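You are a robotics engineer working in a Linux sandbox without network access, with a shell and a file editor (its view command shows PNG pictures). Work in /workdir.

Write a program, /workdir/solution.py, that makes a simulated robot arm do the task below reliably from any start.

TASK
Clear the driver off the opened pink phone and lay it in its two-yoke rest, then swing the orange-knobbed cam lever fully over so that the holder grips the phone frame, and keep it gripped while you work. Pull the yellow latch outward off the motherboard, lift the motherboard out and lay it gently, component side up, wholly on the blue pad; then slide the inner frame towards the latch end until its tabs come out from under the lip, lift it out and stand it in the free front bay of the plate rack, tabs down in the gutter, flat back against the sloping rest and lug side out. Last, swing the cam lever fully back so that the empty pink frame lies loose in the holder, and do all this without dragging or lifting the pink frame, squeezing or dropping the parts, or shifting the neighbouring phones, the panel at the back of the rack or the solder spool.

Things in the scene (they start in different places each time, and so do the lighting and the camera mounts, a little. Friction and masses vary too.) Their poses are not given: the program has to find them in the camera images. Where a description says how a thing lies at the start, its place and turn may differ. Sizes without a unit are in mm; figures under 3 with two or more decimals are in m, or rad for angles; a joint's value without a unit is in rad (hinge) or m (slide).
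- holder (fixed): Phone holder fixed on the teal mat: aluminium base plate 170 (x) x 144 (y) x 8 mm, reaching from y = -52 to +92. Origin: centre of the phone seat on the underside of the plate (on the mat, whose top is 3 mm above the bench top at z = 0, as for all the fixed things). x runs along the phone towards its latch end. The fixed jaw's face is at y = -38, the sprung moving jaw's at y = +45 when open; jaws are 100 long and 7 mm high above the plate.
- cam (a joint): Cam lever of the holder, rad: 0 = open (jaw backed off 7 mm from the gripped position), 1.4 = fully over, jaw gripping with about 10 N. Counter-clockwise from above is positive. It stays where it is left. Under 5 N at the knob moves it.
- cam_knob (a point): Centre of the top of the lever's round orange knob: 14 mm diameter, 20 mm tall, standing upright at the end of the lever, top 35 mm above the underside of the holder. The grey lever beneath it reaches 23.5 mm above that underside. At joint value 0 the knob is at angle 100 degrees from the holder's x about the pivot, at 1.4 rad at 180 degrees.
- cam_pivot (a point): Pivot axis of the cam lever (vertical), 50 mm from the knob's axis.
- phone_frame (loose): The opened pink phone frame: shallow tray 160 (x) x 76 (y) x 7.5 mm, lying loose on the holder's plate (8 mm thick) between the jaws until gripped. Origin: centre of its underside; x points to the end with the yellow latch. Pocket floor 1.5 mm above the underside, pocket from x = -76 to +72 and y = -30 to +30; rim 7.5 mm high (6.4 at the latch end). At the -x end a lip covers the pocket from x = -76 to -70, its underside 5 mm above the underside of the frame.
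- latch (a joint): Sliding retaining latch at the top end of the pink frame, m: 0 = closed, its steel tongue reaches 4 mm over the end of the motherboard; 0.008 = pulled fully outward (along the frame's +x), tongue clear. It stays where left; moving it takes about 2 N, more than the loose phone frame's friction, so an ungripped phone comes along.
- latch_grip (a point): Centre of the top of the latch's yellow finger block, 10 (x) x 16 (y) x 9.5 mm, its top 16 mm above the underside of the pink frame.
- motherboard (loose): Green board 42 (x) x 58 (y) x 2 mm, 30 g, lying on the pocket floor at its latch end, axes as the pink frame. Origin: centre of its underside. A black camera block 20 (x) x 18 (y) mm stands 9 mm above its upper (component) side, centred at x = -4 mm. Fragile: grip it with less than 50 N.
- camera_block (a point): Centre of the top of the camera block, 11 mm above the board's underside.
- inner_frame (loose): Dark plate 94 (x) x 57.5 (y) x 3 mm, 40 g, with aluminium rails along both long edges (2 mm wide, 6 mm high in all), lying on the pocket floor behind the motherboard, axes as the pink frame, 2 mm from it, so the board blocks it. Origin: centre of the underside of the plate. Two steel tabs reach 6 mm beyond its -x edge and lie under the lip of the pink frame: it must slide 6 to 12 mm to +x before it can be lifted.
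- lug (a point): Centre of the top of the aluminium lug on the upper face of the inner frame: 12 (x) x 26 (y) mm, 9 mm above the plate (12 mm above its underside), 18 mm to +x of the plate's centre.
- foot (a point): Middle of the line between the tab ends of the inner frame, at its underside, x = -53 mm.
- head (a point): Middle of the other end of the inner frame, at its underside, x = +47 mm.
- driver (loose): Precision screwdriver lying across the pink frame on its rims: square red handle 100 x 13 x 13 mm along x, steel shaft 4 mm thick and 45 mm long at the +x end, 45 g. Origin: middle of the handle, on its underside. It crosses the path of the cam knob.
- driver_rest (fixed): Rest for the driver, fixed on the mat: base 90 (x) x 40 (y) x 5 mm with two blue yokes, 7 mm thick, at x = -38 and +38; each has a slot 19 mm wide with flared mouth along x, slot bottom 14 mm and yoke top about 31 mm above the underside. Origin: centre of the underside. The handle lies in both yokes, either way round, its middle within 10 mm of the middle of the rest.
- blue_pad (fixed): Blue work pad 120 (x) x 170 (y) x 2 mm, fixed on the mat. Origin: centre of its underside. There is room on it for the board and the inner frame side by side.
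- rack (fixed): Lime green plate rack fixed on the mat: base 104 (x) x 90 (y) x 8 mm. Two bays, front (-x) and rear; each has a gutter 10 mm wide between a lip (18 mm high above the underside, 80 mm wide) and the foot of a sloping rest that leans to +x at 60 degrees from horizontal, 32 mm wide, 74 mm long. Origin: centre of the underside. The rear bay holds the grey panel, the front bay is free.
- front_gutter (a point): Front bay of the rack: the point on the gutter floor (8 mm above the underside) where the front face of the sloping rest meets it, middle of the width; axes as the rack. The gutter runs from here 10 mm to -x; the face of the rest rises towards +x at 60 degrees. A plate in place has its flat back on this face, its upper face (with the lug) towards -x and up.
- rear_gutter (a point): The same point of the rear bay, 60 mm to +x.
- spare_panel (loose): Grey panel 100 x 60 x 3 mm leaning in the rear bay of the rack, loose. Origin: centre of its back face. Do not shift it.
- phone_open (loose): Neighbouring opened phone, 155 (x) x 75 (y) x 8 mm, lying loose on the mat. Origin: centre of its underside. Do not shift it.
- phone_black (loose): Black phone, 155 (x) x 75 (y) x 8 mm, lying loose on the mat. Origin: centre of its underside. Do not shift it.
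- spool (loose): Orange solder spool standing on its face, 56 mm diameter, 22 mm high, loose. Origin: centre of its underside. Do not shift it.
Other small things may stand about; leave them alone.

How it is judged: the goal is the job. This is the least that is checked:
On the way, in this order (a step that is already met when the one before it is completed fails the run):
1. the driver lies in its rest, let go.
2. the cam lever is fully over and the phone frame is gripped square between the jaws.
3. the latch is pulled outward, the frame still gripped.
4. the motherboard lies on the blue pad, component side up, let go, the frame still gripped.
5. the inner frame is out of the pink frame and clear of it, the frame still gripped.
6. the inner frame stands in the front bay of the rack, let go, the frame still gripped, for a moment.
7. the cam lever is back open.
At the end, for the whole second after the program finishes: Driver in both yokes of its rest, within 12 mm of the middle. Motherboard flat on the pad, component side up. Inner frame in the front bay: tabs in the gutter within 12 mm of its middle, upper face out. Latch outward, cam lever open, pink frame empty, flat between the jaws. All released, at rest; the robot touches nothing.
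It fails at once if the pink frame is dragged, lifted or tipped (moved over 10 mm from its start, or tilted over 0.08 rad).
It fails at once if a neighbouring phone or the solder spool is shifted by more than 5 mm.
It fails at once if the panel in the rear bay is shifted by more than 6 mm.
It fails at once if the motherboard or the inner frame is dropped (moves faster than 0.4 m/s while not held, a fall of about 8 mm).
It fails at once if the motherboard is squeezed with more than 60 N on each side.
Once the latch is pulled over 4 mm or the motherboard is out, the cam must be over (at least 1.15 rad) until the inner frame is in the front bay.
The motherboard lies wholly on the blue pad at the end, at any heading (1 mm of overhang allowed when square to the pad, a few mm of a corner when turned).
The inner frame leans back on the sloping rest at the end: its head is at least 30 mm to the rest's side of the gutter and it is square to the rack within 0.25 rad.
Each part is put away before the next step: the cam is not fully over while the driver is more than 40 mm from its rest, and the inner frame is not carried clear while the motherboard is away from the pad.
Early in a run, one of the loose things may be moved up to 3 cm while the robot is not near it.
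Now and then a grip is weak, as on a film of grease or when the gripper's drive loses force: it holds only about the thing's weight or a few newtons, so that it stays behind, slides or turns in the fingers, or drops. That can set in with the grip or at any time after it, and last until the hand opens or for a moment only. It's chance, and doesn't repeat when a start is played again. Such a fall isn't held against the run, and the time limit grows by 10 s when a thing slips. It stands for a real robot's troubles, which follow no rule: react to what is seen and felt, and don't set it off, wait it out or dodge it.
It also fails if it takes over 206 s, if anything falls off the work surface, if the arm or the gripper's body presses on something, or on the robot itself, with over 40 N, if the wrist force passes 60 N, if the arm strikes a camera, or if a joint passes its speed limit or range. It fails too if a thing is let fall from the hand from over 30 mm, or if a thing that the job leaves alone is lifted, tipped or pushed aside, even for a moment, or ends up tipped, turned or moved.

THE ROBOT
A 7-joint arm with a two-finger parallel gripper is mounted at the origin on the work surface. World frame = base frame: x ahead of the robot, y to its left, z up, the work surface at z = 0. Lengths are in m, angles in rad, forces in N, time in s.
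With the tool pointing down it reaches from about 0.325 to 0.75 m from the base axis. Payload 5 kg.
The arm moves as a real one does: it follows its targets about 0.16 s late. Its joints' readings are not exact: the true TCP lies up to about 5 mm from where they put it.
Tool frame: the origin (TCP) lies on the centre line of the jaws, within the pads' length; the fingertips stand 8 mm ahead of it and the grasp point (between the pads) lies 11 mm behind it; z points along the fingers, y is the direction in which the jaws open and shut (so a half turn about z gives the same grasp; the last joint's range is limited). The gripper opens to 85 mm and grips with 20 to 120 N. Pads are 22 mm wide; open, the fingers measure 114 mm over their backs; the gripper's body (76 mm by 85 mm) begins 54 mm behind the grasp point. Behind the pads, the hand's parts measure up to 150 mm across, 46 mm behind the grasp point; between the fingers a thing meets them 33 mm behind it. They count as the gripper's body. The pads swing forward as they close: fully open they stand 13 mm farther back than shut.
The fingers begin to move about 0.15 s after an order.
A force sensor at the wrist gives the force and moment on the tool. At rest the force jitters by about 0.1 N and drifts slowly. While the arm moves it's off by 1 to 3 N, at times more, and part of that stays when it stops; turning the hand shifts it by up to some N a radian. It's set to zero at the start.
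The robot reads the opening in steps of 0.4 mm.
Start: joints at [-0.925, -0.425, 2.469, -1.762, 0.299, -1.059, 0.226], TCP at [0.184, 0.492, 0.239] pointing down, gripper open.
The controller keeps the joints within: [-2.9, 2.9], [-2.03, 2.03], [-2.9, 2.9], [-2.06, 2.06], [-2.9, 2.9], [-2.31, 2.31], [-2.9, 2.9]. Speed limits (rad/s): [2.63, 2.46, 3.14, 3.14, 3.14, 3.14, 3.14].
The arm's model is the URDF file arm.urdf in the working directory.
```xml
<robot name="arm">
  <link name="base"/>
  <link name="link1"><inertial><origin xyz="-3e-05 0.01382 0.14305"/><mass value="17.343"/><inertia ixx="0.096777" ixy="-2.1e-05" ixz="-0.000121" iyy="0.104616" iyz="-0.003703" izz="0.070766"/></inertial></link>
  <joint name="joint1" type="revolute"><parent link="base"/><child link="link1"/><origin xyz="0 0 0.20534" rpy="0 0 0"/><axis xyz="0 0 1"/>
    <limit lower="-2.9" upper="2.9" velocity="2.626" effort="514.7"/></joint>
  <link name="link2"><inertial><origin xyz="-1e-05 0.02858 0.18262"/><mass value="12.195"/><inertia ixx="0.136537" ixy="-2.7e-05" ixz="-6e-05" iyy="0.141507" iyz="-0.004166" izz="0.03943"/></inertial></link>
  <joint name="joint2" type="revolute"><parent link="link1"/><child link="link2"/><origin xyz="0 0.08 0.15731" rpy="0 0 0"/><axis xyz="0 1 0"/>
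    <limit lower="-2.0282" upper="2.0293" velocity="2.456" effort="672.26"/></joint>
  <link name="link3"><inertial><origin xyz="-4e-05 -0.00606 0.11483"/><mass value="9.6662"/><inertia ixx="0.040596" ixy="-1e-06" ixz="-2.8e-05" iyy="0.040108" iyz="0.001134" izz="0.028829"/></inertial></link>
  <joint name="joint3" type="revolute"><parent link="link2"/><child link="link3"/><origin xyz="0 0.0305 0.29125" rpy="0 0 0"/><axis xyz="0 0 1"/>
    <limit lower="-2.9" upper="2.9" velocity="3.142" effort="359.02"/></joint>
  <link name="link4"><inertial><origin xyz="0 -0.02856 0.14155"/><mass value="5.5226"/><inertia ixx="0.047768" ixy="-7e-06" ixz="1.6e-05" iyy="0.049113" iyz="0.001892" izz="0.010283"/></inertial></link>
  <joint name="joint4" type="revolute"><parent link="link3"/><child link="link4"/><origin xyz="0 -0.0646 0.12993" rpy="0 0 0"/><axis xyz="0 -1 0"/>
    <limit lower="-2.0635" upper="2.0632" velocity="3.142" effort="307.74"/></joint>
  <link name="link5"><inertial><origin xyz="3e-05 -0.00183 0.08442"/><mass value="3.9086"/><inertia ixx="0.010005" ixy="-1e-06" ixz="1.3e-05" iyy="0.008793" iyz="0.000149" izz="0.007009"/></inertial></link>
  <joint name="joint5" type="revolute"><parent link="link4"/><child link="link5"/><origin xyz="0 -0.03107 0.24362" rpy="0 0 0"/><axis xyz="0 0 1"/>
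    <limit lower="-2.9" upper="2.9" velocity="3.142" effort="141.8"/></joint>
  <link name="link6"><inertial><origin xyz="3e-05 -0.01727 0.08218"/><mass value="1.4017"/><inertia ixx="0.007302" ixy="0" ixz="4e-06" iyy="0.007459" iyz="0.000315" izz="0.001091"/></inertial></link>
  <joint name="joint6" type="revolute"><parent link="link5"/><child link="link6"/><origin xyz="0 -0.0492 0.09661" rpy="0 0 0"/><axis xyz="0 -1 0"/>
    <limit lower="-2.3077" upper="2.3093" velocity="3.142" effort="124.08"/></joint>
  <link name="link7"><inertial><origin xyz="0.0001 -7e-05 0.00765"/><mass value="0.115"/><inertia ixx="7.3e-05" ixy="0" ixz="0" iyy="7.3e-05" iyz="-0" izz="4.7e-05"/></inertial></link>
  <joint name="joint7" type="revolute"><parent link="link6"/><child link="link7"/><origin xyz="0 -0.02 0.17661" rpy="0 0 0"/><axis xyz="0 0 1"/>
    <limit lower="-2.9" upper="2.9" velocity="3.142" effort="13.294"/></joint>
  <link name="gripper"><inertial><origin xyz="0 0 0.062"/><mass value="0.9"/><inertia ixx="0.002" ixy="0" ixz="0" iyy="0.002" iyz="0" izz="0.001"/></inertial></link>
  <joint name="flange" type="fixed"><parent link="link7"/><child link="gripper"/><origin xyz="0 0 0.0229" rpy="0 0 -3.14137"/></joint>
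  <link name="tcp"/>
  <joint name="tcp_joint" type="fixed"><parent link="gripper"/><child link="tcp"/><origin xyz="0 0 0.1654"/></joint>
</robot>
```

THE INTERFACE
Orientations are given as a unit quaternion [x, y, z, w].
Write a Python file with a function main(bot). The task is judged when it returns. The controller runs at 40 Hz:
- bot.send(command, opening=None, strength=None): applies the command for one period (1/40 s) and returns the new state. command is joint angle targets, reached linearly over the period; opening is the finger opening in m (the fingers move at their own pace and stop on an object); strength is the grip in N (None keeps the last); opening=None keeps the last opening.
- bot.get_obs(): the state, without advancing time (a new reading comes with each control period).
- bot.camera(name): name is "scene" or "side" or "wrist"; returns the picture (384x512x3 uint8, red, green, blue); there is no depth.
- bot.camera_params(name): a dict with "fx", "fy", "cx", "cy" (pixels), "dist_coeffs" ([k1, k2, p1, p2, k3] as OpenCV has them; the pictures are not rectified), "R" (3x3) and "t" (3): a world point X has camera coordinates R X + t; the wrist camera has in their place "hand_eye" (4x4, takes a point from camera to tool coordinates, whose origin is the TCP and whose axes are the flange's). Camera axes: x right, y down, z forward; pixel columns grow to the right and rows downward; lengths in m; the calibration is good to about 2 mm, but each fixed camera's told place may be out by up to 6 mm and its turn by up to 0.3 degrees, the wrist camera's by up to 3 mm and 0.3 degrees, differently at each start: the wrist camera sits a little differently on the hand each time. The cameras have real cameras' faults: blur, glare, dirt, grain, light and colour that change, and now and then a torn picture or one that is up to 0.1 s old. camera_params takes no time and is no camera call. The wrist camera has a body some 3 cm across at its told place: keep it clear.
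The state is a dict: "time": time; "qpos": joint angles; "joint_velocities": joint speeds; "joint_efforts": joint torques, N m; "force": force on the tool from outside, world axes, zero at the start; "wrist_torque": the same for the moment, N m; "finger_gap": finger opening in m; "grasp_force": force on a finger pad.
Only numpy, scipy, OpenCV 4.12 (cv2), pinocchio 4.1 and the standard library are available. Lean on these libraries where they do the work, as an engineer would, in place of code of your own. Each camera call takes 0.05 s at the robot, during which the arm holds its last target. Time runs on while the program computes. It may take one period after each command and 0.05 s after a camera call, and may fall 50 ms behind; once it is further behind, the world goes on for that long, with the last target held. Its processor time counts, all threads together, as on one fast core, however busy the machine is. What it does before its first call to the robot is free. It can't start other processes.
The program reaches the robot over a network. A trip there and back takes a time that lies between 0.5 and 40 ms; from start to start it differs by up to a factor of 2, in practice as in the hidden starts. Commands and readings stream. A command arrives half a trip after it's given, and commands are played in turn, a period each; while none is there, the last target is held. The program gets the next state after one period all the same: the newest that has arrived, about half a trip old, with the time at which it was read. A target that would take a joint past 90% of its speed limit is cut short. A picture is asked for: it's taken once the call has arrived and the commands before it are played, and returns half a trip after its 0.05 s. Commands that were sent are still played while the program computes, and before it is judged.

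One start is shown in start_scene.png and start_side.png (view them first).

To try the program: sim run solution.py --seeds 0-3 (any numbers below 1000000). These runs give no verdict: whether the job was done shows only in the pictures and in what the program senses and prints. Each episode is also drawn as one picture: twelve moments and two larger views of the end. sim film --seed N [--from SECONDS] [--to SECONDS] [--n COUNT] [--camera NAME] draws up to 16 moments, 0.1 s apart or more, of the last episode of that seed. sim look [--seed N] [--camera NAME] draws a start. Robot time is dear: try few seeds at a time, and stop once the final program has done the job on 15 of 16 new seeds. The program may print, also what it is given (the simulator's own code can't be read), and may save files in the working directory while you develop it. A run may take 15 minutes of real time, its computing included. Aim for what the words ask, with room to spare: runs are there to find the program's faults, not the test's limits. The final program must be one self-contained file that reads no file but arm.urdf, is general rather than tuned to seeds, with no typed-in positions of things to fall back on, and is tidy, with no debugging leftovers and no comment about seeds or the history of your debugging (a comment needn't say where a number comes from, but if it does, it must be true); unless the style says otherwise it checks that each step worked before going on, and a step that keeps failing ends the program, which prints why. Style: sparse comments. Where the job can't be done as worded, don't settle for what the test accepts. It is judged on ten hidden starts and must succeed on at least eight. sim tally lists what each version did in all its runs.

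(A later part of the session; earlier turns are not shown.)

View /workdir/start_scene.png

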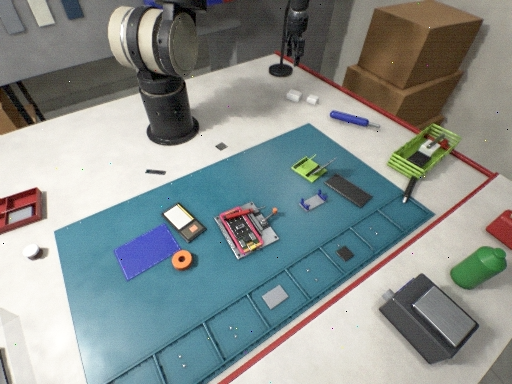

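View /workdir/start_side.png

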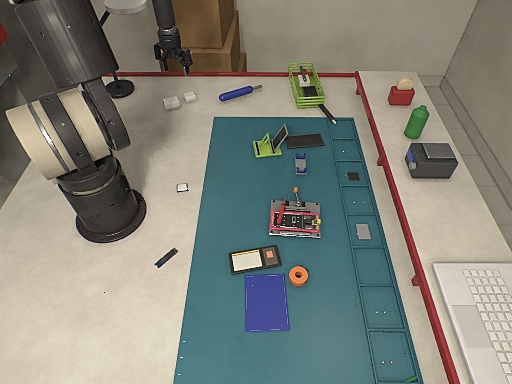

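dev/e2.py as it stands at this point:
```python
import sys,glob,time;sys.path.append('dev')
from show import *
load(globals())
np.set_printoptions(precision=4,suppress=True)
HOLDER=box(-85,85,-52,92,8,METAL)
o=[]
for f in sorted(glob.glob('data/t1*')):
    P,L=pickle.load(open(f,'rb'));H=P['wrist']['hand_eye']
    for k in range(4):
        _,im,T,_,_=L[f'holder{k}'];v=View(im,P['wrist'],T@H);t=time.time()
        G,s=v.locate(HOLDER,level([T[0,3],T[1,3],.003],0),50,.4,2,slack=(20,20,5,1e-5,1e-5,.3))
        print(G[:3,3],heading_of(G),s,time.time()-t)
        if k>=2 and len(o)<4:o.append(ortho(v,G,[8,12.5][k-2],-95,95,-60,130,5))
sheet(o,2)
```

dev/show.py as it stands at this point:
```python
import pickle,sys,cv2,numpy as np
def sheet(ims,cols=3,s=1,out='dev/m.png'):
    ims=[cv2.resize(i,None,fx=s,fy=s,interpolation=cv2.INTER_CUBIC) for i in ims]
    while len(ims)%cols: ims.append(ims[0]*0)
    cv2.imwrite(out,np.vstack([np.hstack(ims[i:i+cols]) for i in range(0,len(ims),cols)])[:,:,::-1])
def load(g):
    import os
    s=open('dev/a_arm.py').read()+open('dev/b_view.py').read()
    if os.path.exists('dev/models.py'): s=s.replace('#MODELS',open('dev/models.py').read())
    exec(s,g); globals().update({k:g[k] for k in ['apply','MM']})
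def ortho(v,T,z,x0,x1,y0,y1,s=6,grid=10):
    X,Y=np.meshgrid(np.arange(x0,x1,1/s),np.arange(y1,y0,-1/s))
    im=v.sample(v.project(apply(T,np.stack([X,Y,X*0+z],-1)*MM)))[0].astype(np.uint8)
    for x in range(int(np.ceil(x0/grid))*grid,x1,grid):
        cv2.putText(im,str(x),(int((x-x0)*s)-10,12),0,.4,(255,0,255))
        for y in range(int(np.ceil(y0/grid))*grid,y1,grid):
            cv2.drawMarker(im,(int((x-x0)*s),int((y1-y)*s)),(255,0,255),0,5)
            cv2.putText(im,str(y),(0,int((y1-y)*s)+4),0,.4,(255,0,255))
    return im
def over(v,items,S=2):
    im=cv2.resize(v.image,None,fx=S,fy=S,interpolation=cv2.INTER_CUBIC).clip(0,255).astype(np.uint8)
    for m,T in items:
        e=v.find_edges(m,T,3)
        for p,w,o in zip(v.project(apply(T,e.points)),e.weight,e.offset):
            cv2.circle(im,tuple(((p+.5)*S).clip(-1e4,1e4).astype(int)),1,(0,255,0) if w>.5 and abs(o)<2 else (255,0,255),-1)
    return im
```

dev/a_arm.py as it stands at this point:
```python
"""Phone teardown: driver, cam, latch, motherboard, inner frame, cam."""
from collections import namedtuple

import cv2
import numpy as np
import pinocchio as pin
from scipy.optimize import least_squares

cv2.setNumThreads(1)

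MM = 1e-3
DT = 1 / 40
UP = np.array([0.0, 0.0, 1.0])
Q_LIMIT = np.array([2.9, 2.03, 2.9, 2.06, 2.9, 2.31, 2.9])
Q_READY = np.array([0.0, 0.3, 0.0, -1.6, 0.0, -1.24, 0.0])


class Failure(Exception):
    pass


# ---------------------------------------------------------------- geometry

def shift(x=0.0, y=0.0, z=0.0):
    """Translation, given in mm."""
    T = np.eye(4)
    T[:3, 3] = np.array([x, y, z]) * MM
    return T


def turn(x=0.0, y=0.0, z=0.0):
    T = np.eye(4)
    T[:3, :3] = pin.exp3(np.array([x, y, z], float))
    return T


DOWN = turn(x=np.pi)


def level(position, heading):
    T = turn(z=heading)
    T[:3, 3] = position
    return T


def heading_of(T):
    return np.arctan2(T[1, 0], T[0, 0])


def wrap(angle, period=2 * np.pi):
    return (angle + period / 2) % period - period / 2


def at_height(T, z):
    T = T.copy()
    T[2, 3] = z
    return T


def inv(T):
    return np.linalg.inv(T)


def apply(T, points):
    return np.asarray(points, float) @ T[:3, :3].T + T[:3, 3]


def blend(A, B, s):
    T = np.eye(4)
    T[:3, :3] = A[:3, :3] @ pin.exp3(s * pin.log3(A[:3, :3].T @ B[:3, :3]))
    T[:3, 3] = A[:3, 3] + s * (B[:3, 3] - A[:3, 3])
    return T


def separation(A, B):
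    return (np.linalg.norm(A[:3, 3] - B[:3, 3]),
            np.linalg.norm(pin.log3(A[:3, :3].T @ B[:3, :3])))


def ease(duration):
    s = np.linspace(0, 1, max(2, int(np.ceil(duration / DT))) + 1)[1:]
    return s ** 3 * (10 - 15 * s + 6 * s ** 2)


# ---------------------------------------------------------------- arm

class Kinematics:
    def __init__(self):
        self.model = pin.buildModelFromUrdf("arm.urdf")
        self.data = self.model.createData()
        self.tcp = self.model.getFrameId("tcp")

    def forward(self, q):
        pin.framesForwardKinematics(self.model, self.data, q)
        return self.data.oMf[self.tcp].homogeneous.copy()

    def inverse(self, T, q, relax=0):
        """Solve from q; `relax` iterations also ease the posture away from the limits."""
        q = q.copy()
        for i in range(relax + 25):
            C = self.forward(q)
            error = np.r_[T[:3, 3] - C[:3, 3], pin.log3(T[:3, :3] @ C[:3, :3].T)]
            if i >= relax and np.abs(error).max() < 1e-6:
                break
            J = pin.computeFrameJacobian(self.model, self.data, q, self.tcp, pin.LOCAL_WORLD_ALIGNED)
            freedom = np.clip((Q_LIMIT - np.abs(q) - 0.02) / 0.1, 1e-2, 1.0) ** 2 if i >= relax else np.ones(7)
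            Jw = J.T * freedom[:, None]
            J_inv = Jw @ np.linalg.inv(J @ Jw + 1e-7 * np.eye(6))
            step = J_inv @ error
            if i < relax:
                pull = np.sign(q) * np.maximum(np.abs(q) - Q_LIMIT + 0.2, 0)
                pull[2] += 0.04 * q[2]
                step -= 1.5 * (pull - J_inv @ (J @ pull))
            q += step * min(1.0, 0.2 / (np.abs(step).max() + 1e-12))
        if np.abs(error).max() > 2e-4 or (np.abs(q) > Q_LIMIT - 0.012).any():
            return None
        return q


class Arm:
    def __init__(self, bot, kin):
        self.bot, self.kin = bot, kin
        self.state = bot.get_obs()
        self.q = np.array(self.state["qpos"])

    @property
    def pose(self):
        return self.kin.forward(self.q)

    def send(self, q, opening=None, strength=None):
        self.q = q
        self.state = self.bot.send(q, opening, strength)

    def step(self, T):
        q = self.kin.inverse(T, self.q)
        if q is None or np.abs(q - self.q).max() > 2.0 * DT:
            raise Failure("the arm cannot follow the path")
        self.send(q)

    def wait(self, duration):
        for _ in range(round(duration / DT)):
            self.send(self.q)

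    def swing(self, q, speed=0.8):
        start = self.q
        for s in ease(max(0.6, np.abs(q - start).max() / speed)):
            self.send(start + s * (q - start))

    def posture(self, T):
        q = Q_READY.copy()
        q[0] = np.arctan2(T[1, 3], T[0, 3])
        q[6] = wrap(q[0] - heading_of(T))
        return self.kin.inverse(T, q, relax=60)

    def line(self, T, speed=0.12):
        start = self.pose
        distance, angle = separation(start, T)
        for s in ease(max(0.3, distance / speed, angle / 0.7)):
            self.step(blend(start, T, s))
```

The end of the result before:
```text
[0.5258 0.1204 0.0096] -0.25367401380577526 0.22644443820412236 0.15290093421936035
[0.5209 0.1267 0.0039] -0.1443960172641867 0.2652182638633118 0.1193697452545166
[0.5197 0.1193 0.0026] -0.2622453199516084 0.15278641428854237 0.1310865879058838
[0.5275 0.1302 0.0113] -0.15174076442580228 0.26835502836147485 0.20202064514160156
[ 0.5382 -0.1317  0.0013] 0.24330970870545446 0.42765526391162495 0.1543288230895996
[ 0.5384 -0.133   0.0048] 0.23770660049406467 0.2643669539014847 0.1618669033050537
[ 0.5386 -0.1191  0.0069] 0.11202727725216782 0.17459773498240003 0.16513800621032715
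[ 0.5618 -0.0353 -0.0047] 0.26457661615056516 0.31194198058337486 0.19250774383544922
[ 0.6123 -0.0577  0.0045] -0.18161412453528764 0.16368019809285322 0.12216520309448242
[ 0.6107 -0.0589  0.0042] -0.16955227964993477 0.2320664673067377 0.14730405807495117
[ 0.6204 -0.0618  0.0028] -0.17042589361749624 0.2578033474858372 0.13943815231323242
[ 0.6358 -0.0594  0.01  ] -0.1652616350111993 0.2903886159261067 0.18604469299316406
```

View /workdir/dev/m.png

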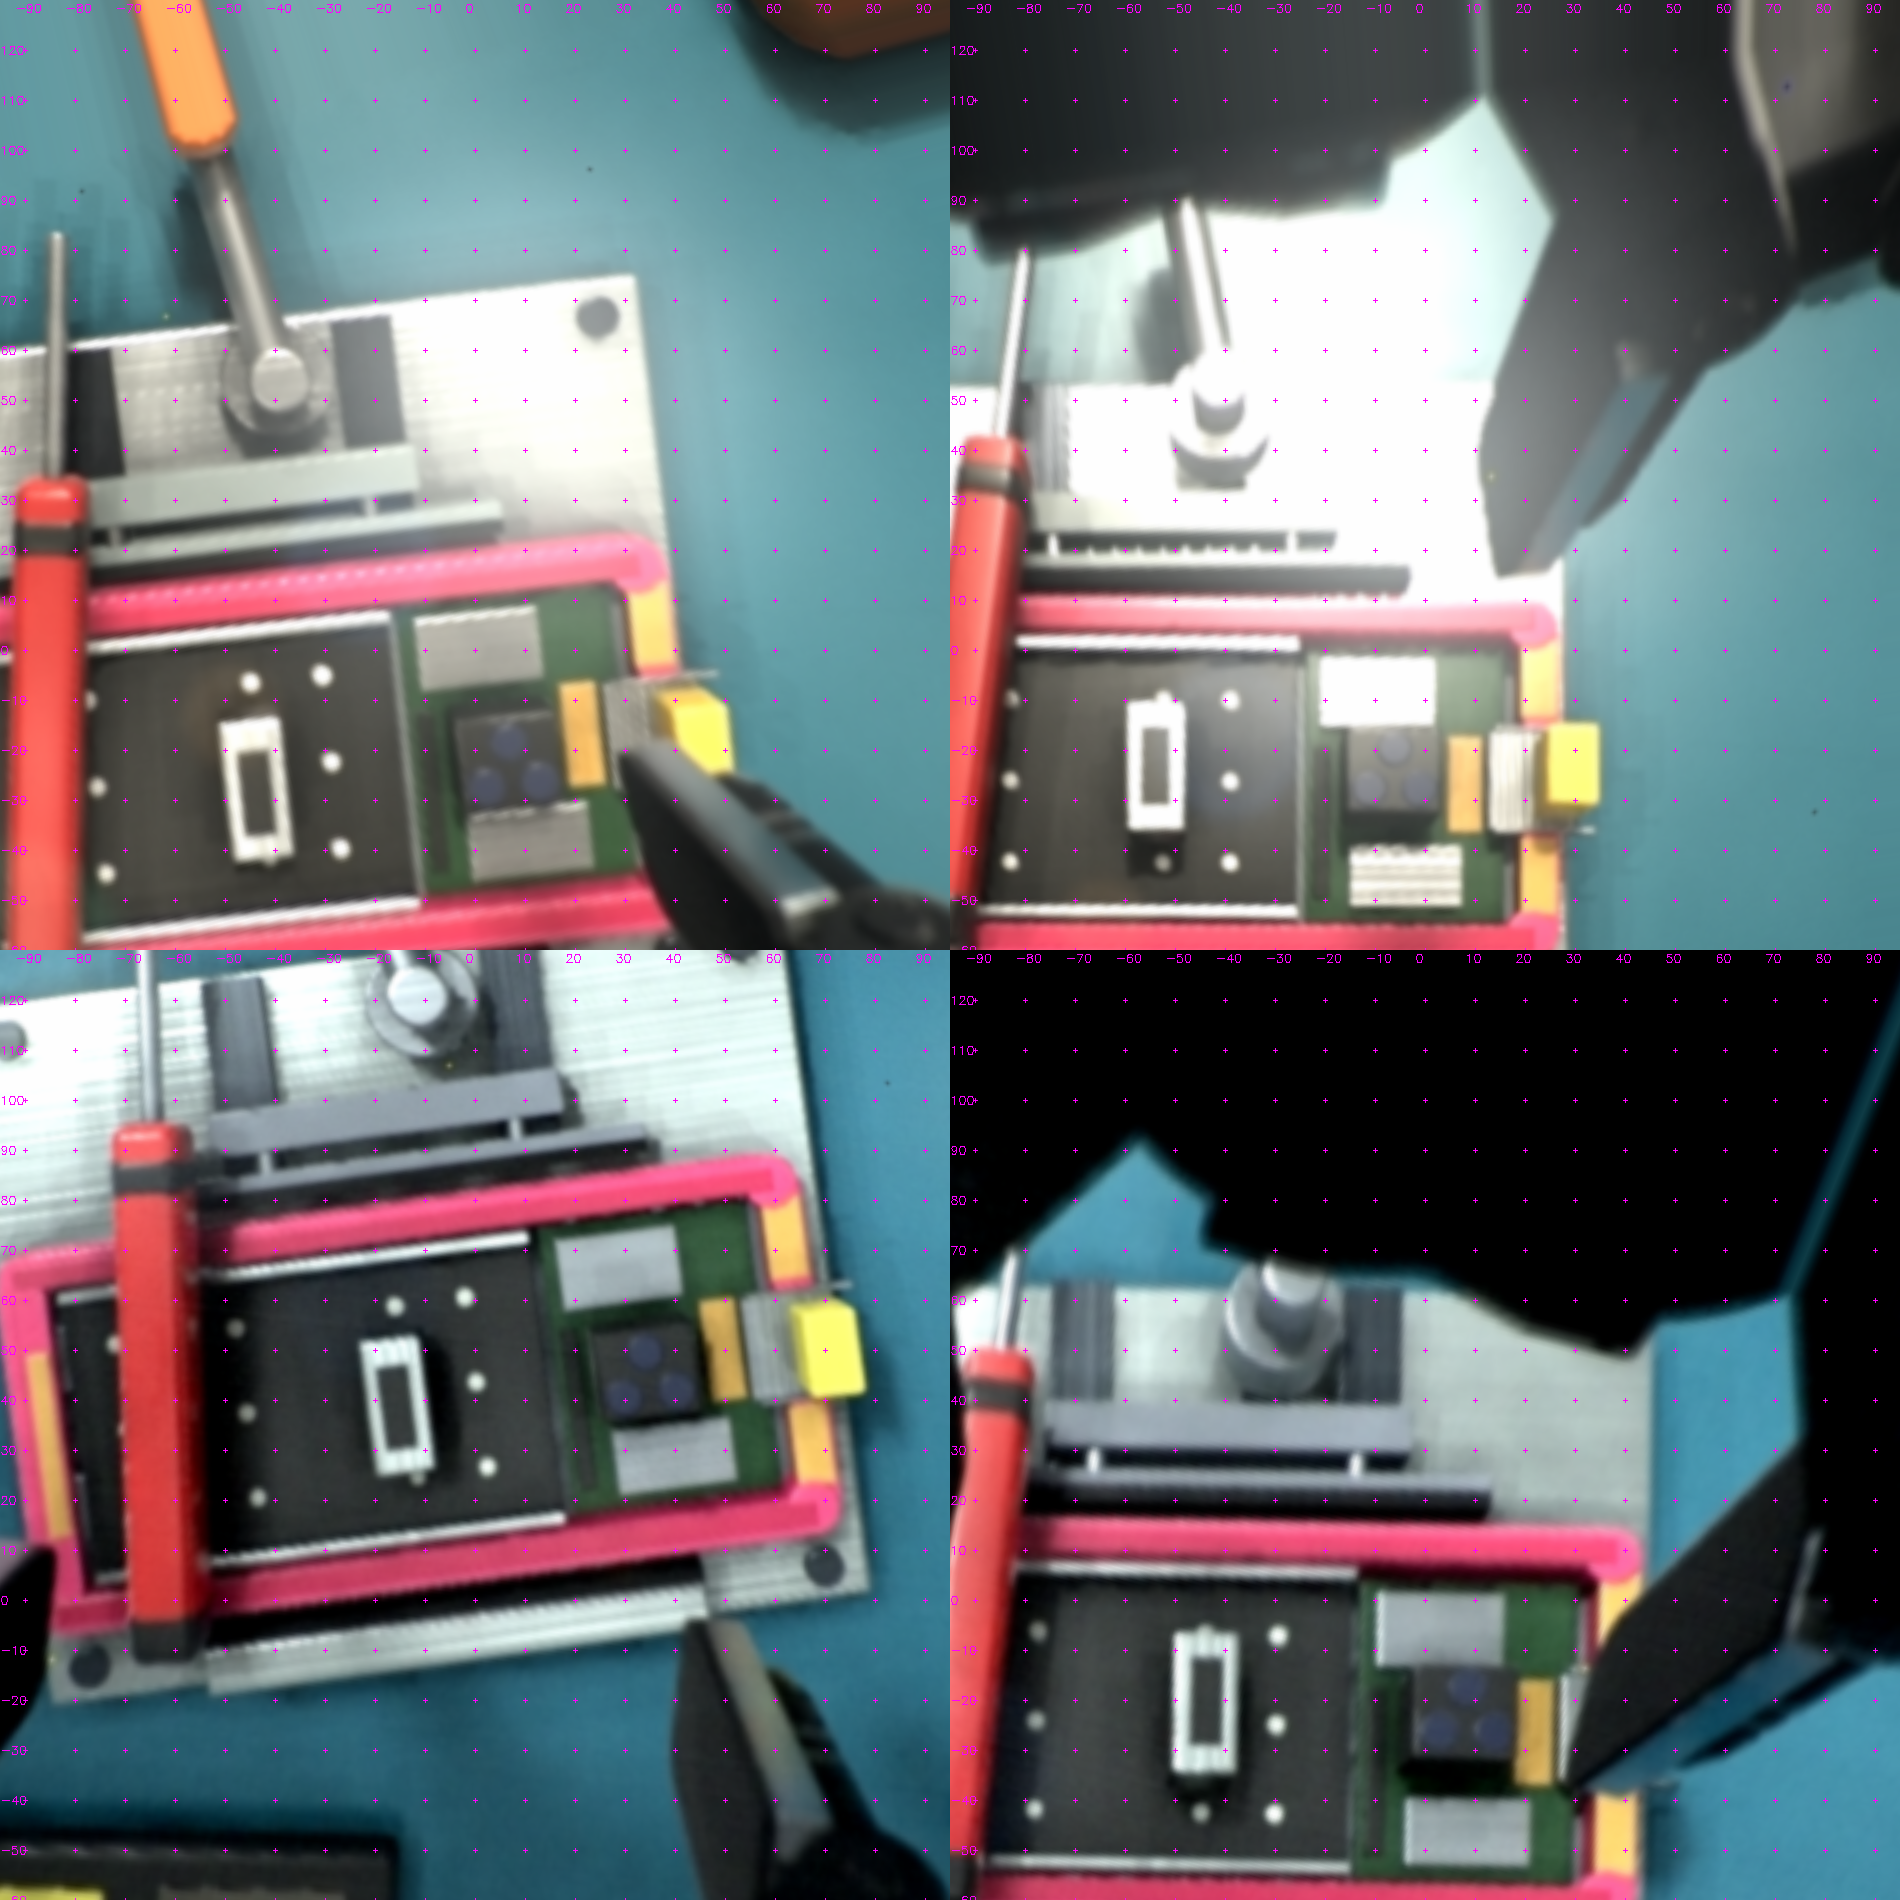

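```bash
cd /workdir; sed -i 's/score += nx/score -= nx/' dev/b_view.py
cat >> dev/b_view.py <<'E'


def clear_of_hand(params, hand_eye, gap):
    """Mask of the wrist picture that leaves out the fingers and the palm."""
    mask = np.ones((384, 512), np.uint8)
    view = View(np.zeros((8, 8, 3)), params, hand_eye)
    g, tip = gap / MM / 2, tip_reach(gap) / MM
    solids = [[(x, y, z) for x in (-20, 26) for y in (-75, 75) for z in (-66, -72)]]
    for s in (-1, 1):
        pad = [(x, s * y, z) for x in (-12, 12) for y in (g - 1.5, g + 9) for z in (tip, tip - 38)]
        solids.append(pad + [(12, s * (g + 15), tip - 14)])
        solids.append([(x, s * y, z) for x in (-15, 19)
                       for y, z in ((g - 3, tip - 40), (g + 32, tip - 38), (75, -60), (g / 2, -70))])
    for solid in solids:
        cv2.fillConvexPoly(mask, cv2.convexHull(view.project(np.array(solid) * MM).astype(np.int32)), 0)
    return mask
E
cat >> dev/a_arm.py <<'E'


def tip_reach(gap):
    """How far the fingertips stand ahead of the TCP at this opening."""
    return (np.sqrt(57.15 ** 2 - (gap / MM / 2 - 5.7) ** 2) - 48.9) * MM
E
sed -i "s/v=View(im,P\['wrist'\],T@H)/v=View(im,P['wrist'],T@H,clear_of_hand(P['wrist'],H,.085))/; s/if k>=2 and len(o)<4:o.append(ortho(v,G,\[8,12.5\]\[k-2\]/if k in(1,2) and len(o)<4:o.append(ortho(v,G,[8,12.5][k-1]/" dev/e2.py; python3 dev/e2.py
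```

View /workdir/dev/m.png

```text
[ 0.4701  0.1081 -0.0002] -0.13945689806543207 0.9612955033351792 0.1324479579925537
[0.4694 0.1069 0.0004] -0.1382561647182348 0.8646910653581583 0.15919184684753418
[ 0.4742  0.1046 -0.0005] -0.14021450483575387 0.9296868188807342 0.1123206615447998
[ 0.4733  0.1114 -0.0009] -0.1433661926755681 0.8226495726495727 0.12438797950744629
[ 0.524  -0.0756  0.0004] 0.24804374933251935 0.9933640951928797 0.11061596870422363
[ 0.5234 -0.0756 -0.0017] 0.24786236961277103 0.9 0.13465094566345215
[ 0.5243 -0.082   0.0018] 0.2443049806441291 0.7636820096194439 0.1005702018737793
[ 0.5294 -0.0762  0.0005] 0.24627630274266252 0.7799145299145299 0.11712455749511719
[ 0.5983 -0.0688  0.0017] -0.17404201237281908 0.8609850409740841 0.10846924781799316
[ 0.5988 -0.0698  0.0016] -0.17468377699765072 0.7777777777777778 0.11072635650634766
[ 0.6019 -0.0735  0.0033] -0.16670623727239697 0.8648648648648649 0.16467523574829102
[ 0.6013 -0.0674  0.0029] -0.17233256204477793 0.6183573051735207 0.1106874942779541
```

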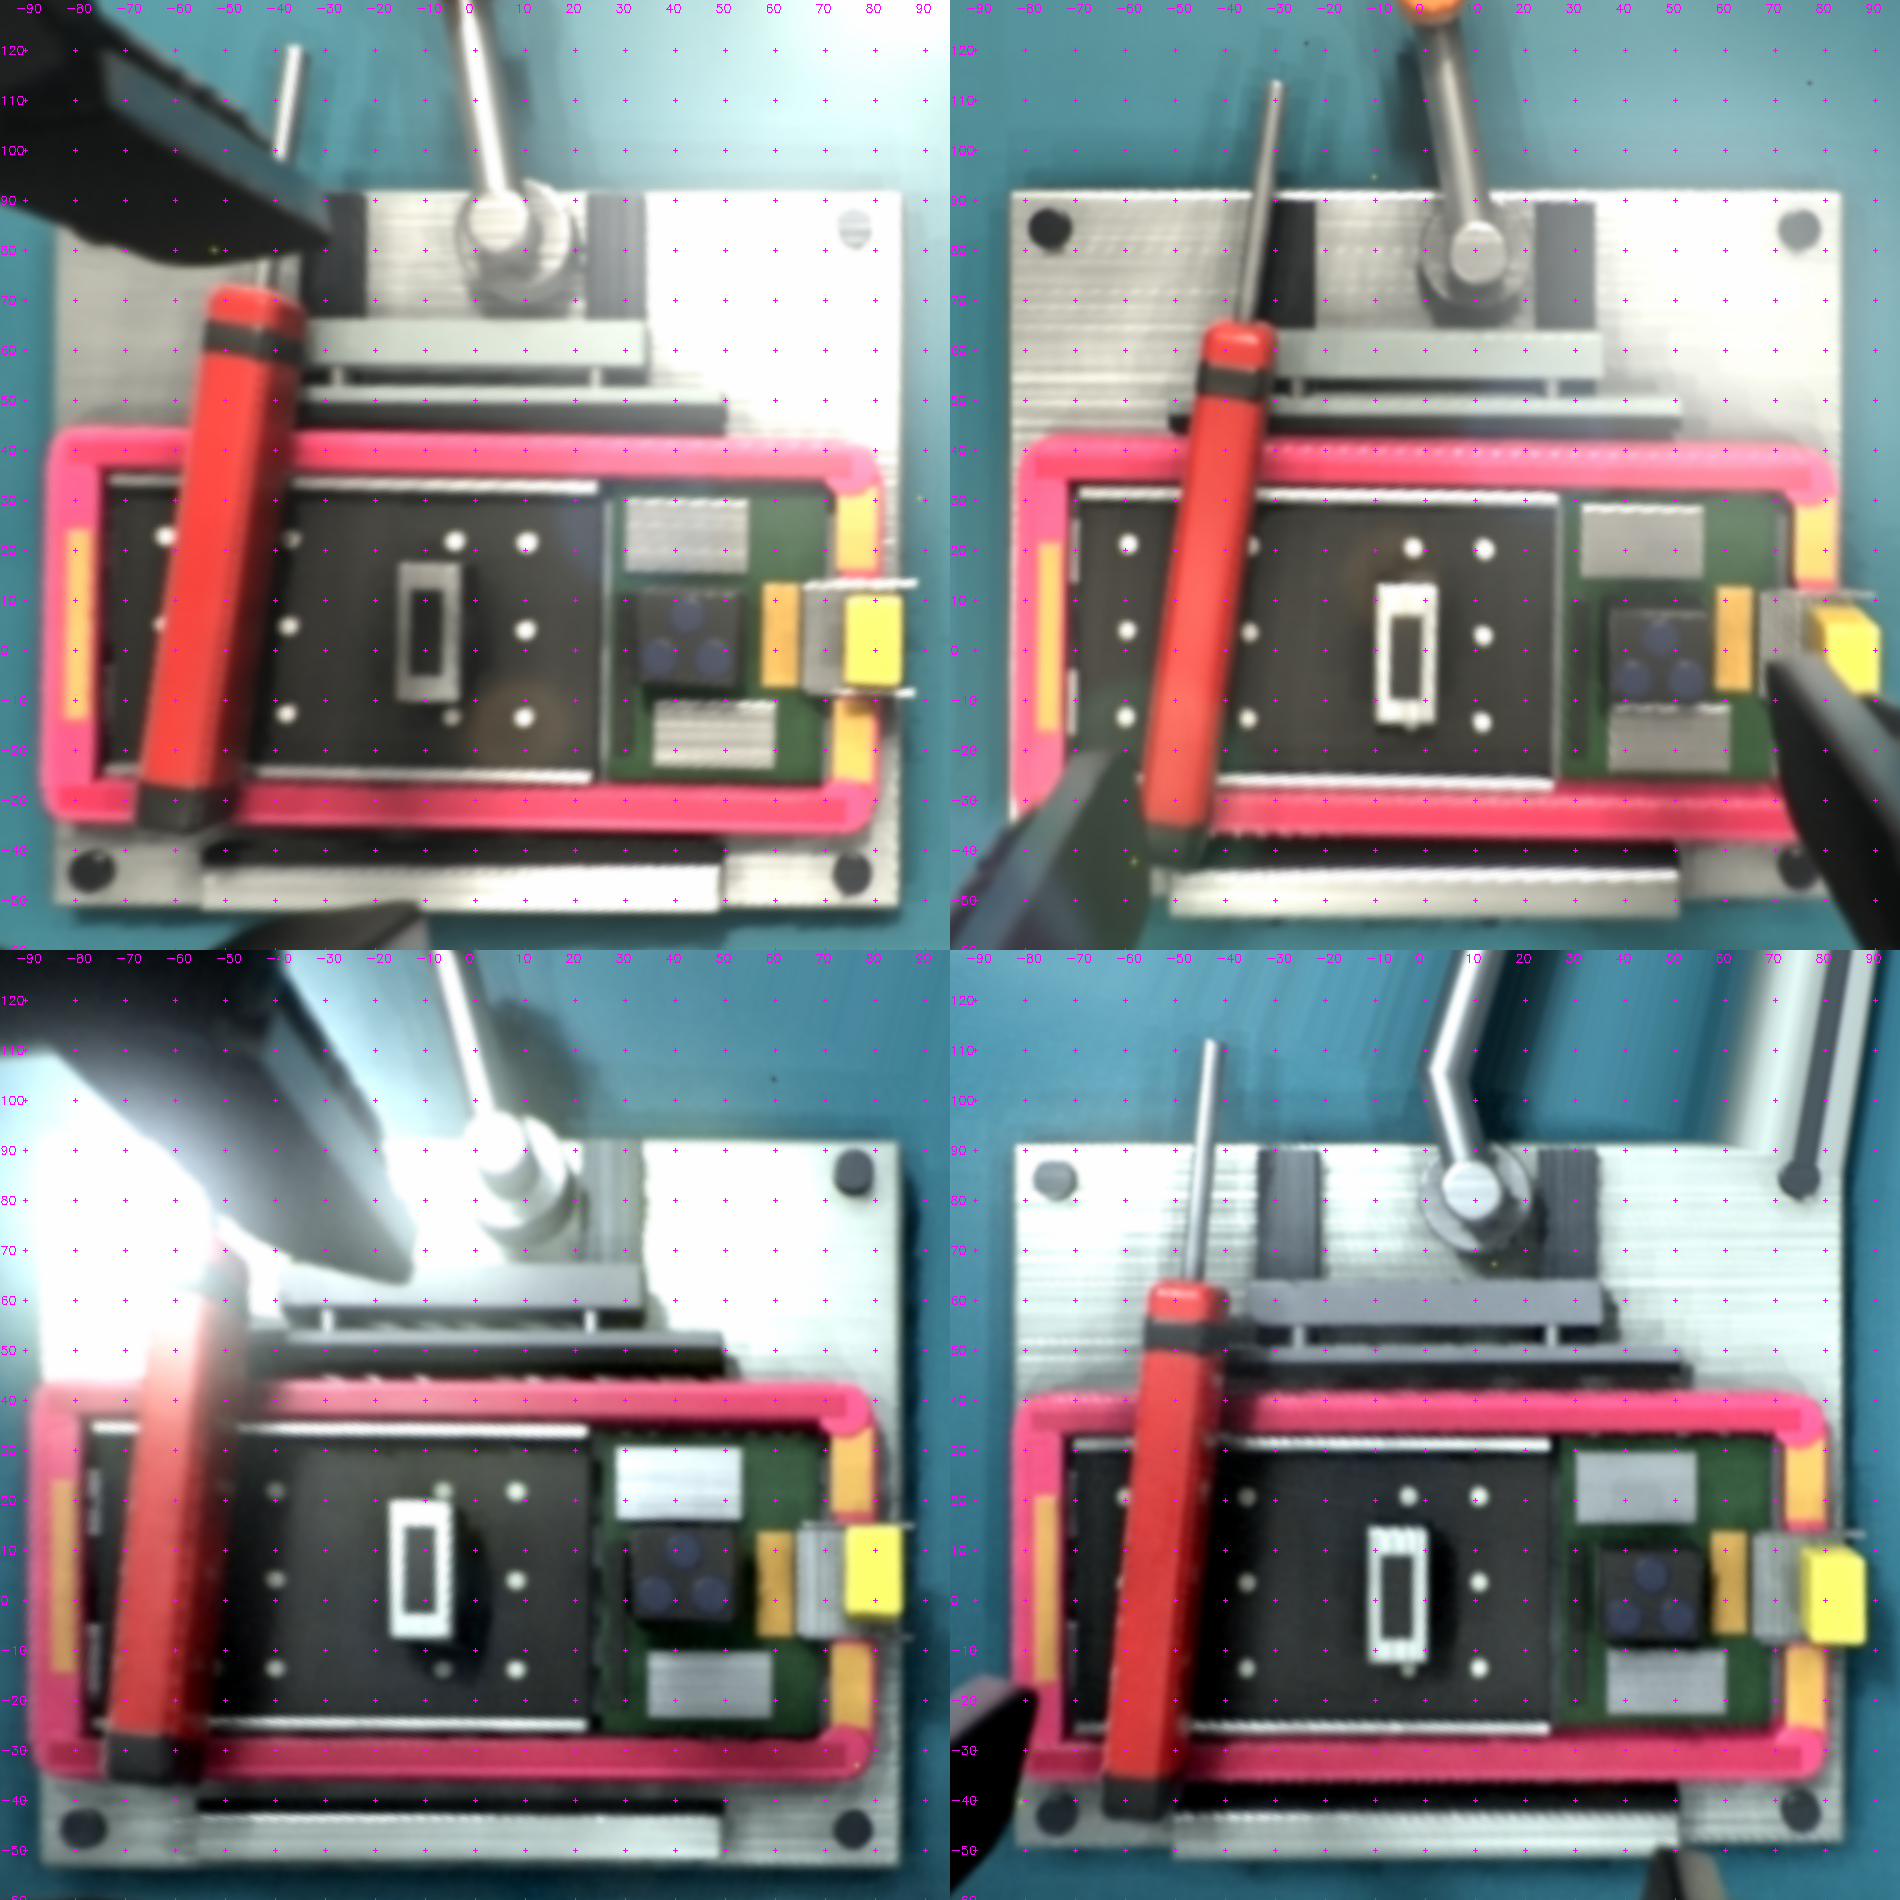

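```bash
cd /workdir; cat > dev/models.py <<'E'

HOLDER = np.vstack([box(-85, 85, -52, 92, 8, METAL, 6)]
                   + [disc(x, y, 4, 9, DARK, 8) for x in (-77, 77) for y in (-44, 84)])
PHONE = np.vstack([edge((-72, -38), (72, -38), 7, RED, 6, 7), edge((72, 38), (-72, 38), 7, RED, 6, 7),
                   edge((68, -30), (-68, -30), 7.5, RED, 6), edge((-68, 30), (68, 30), 7.5, RED, 6),
                   edge((-80, 32), (-80, -32), 7, RED, 4, 7), edge((-70, -28), (-70, 28), 7.5, RED, 4, 2.5),
                   edge((72, 28), (72, 14), 6.4, ORANGE), edge((72, -14), (72, -28), 6.4, ORANGE)])
PAD = box(-60, 60, -85, 85, 2, BLUE, 8)
E
cat >> dev/b_view.py <<'E'


def survey(views):
    """Rough places of the fixed things, from colours pooled over all views on a map of the mat."""
    cell = 3 * MM
    x, y = np.meshgrid(np.arange(0.2, 0.85, cell), np.arange(-0.7, 0.7, cell))

    def colour_map(view, z, hue, width, saturation):
        colours, usable = view.sample(view.project(np.stack([x, y, np.full_like(x, z * MM)], -1)))
        h, s, v = cv2.split(cv2.cvtColor(colours, cv2.COLOR_RGB2HSV))
        return (usable & (np.abs(wrap(h - hue, 360)) < width) & (s > saturation) & (v > 25)).astype(np.float32)

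    def square(n):
        return np.ones((n, n), np.uint8)

    def peak(score, name):
        score = score * mat
        if score.max() <= 1e-3:
            raise Failure(f"the {name} is not in sight")
        at = np.unravel_index(score.argmax(), score.shape)
        return level([x[at], y[at], MAT_TOP], 0)

    teal = (sum(colour_map(v, 3, 190, 22, 0.25) for v in views) > 0).astype(np.uint8)
    outlines = cv2.findContours(cv2.erode(teal, square(5)), cv2.RETR_EXTERNAL, cv2.CHAIN_APPROX_SIMPLE)[0]
    if not outlines:
        raise Failure("the mat is not in sight")
    mat = cv2.fillConvexPoly(np.zeros_like(teal), cv2.convexHull(max(outlines, key=cv2.contourArea)), 1)

    places = {}
    for name, z, hue, width, size in (("holder", 18, 345, 20, 14), ("rack", 15, 80, 25, 8), ("pad", 5, 238, 22, 14)):
        evidence = mat * sum(colour_map(v, z, hue, width, 0.25) for v in views)
        places[name] = peak(cv2.GaussianBlur(evidence, (0, 0), size), name)

    # The rest is two small blue patches 76 mm apart with no mat showing between them.
    yokes, bare = [], []
    for view in views:
        blue = colour_map(view, 18, 235, 22, 0.25)
        pad = cv2.morphologyEx(cv2.morphologyEx(blue, cv2.MORPH_CLOSE, square(3)), cv2.MORPH_OPEN, square(17))
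        yokes.append(cv2.GaussianBlur(blue * mat * (1 - cv2.dilate(pad, square(5))), (0, 0), 3))
        bare.append(cv2.GaussianBlur((1 - blue) * (1 - colour_map(view, 8, 190, 22, 0.25)), (0, 0), 3))
    score = np.zeros(x.shape)
    for a in np.arange(0, np.pi, np.pi / 12):
        step = np.round(38 * MM / cell * np.array([np.sin(a), np.cos(a)])).astype(int)
        score = np.maximum(score, sum(b * np.sqrt(np.roll(m, step, (0, 1)) * np.roll(m, -step, (0, 1)))
                                      for m, b in zip(yokes, bare)))
    places["rest"] = peak(score, "driver rest")
    return places
E
sed -i 's/^DT = 1 \/ 40/DT = 1 \/ 40\nMAT_TOP = 3 * MM/' dev/a_arm.py
cat > dev/build.sh <<'E'
cd /workdir; python3 - "$@" <<'P'
import sys
s=open('dev/a_arm.py').read()+open('dev/b_view.py').read().replace('#MODELS',open('dev/models.py').read())
for f in sys.argv[2:]: s+=open(f).read()
open(sys.argv[1],'w').write(s)
P
E
cat > dev/t2.py <<'E'

import pickle,time
def main(bot):
    kin=Kinematics();arm=Arm(bot,kin);L={};log=[]
    s0=arm.send
    def send(*a,**k): s0(*a,**k);log.append((arm.q,dict(arm.state)))
    arm.send=send
    P={n:bot.camera_params(n) for n in ["scene","side","wrist"]};H=P["wrist"]["hand_eye"]
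    def snap(tag,n="wrist"):
        if n=="wrist": arm.wait(.6)
        im=bot.camera(n);T=kin.forward(np.array(bot.get_obs()["qpos"]));L[tag]=(n,im,T,arm.pose,dict(arm.state))
        if n=="wrist": return View(im,P[n],T@H,clear_of_hand(P[n],H,.085))
        C=np.eye(4);C[:3,:3]=P[n]["R"];C[:3,3]=P[n]["t"];return View(im,P[n],inv(C))
    V=[snap("scene","scene"),snap("side","side")]
    for i,y in enumerate([.25,-.25]):
        arm.swing(arm.posture(level([.55,y,.27],0)@DOWN),1.0);V.append(snap(f"survey{i}"))
    t=time.process_time();pl=survey(V);print(time.process_time()-t,{k:v[:2,3] for k,v in pl.items()})
    for n,vs in [("rest",[(-.03,.06,0),(0,.06,1.57)]),("rack",[(-.03,.14,0),(0,.14,1.57)]),("holder",[(0,.2,0),(0,.1,-1.57),(0,.1,0),(0,.1,1.57)])]:
        for i,(dx,z,yaw) in enumerate(vs):
            T=level([max(.39,pl[n][0,3]+dx),pl[n][1,3],z],yaw)@DOWN
            if i==0: arm.line(at_height(arm.pose,.16),.2);arm.swing(arm.posture(at_height(T,max(z,.16))),1.)
            arm.swing(arm.posture(T),1.0);snap(f"{n}{i}")
    v=snap("holder4");G,s=v.locate(HOLDER,pl["holder"],40,.4,2)
    arm.send(arm.q,.02,20);T=G@shift(62,64,28)@DOWN
    arm.swing(arm.posture(at_height(T,.06)));arm.line(at_height(T,.029));arm.wait(1);f0=arm.state["force"].copy();T=arm.pose
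    for i in range(120):
        T[2,3]-=.008*DT;arm.step(T)
        if arm.state["force"][2]-f0[2]>3:break
    print("touch",arm.state["time"]);arm.wait(1);arm.line(at_height(T,.05));snap("touch")
    pickle.dump((P,L,pl,log),open(f"/workdir/data/t2_{int(G[0,3]*1000)}.pk","wb"))
E
sh dev/build.sh dev/run.py dev/t2.py; sim run dev/run.py --seeds 7,9,10; python3 -c "
import sys,glob;sys.path.append('dev')
from show import *
D=[pickle.load(open(f,'rb'))[1] for f in sorted(glob.glob('data/t2*'))]
sheet([L[k][1] for k in ['rest0','rest1','rack0','rack1'] for L in D],3,1.25)"
```

View /workdir/dev/m.png

```text
seed 7: ran (34.15 s, 0.38 s of it while the program computed)
  peaks (forces smoothed over 0.04 s; joint_speed as a share of its limit): {'wrist_N': 19.0, 'joint_speed': 0.69}
  printed:
    0.4671666609999999 {'holder': array([0.557, 0.089]), 'rack': array([0.425, 0.245]), 'pad': array([ 0.548, -0.322]), 'rest': array([0.53 , 0.371])}
    touch 30.8917
seed 9: ran (34.73 s, 0.38 s of it while the program computed)
  peaks (forces smoothed over 0.04 s; joint_speed as a share of its limit): {'wrist_N': 25.73, 'joint_speed': 0.7}
  printed:
    0.369070276 {'holder': array([0.464, 0.071]), 'rack': array([ 0.428, -0.421]), 'pad': array([0.494, 0.314]), 'rest': array([0.596, 0.302])}
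    touch 31.4583
seed 10: ran (34.11 s, 0.38 s of it while the program computed)
  peaks (forces smoothed over 0.04 s; joint_speed as a share of its limit): {'wrist_N': 15.23, 'joint_speed': 0.7}
  printed:
    0.37906441 {'holder': array([ 0.557, -0.001]), 'rack': array([ 0.539, -0.403]), 'pad': array([0.401, 0.254]), 'rest': array([0.593, 0.263])}
    touch 30.85
seed 7 drawn, picture: /workdir/pics/film_7_7.png
seed 9 drawn, picture: /workdir/pics/film_7_9.png
seed 10 drawn, picture: /workdir/pics/film_7_10.png
3 run
```

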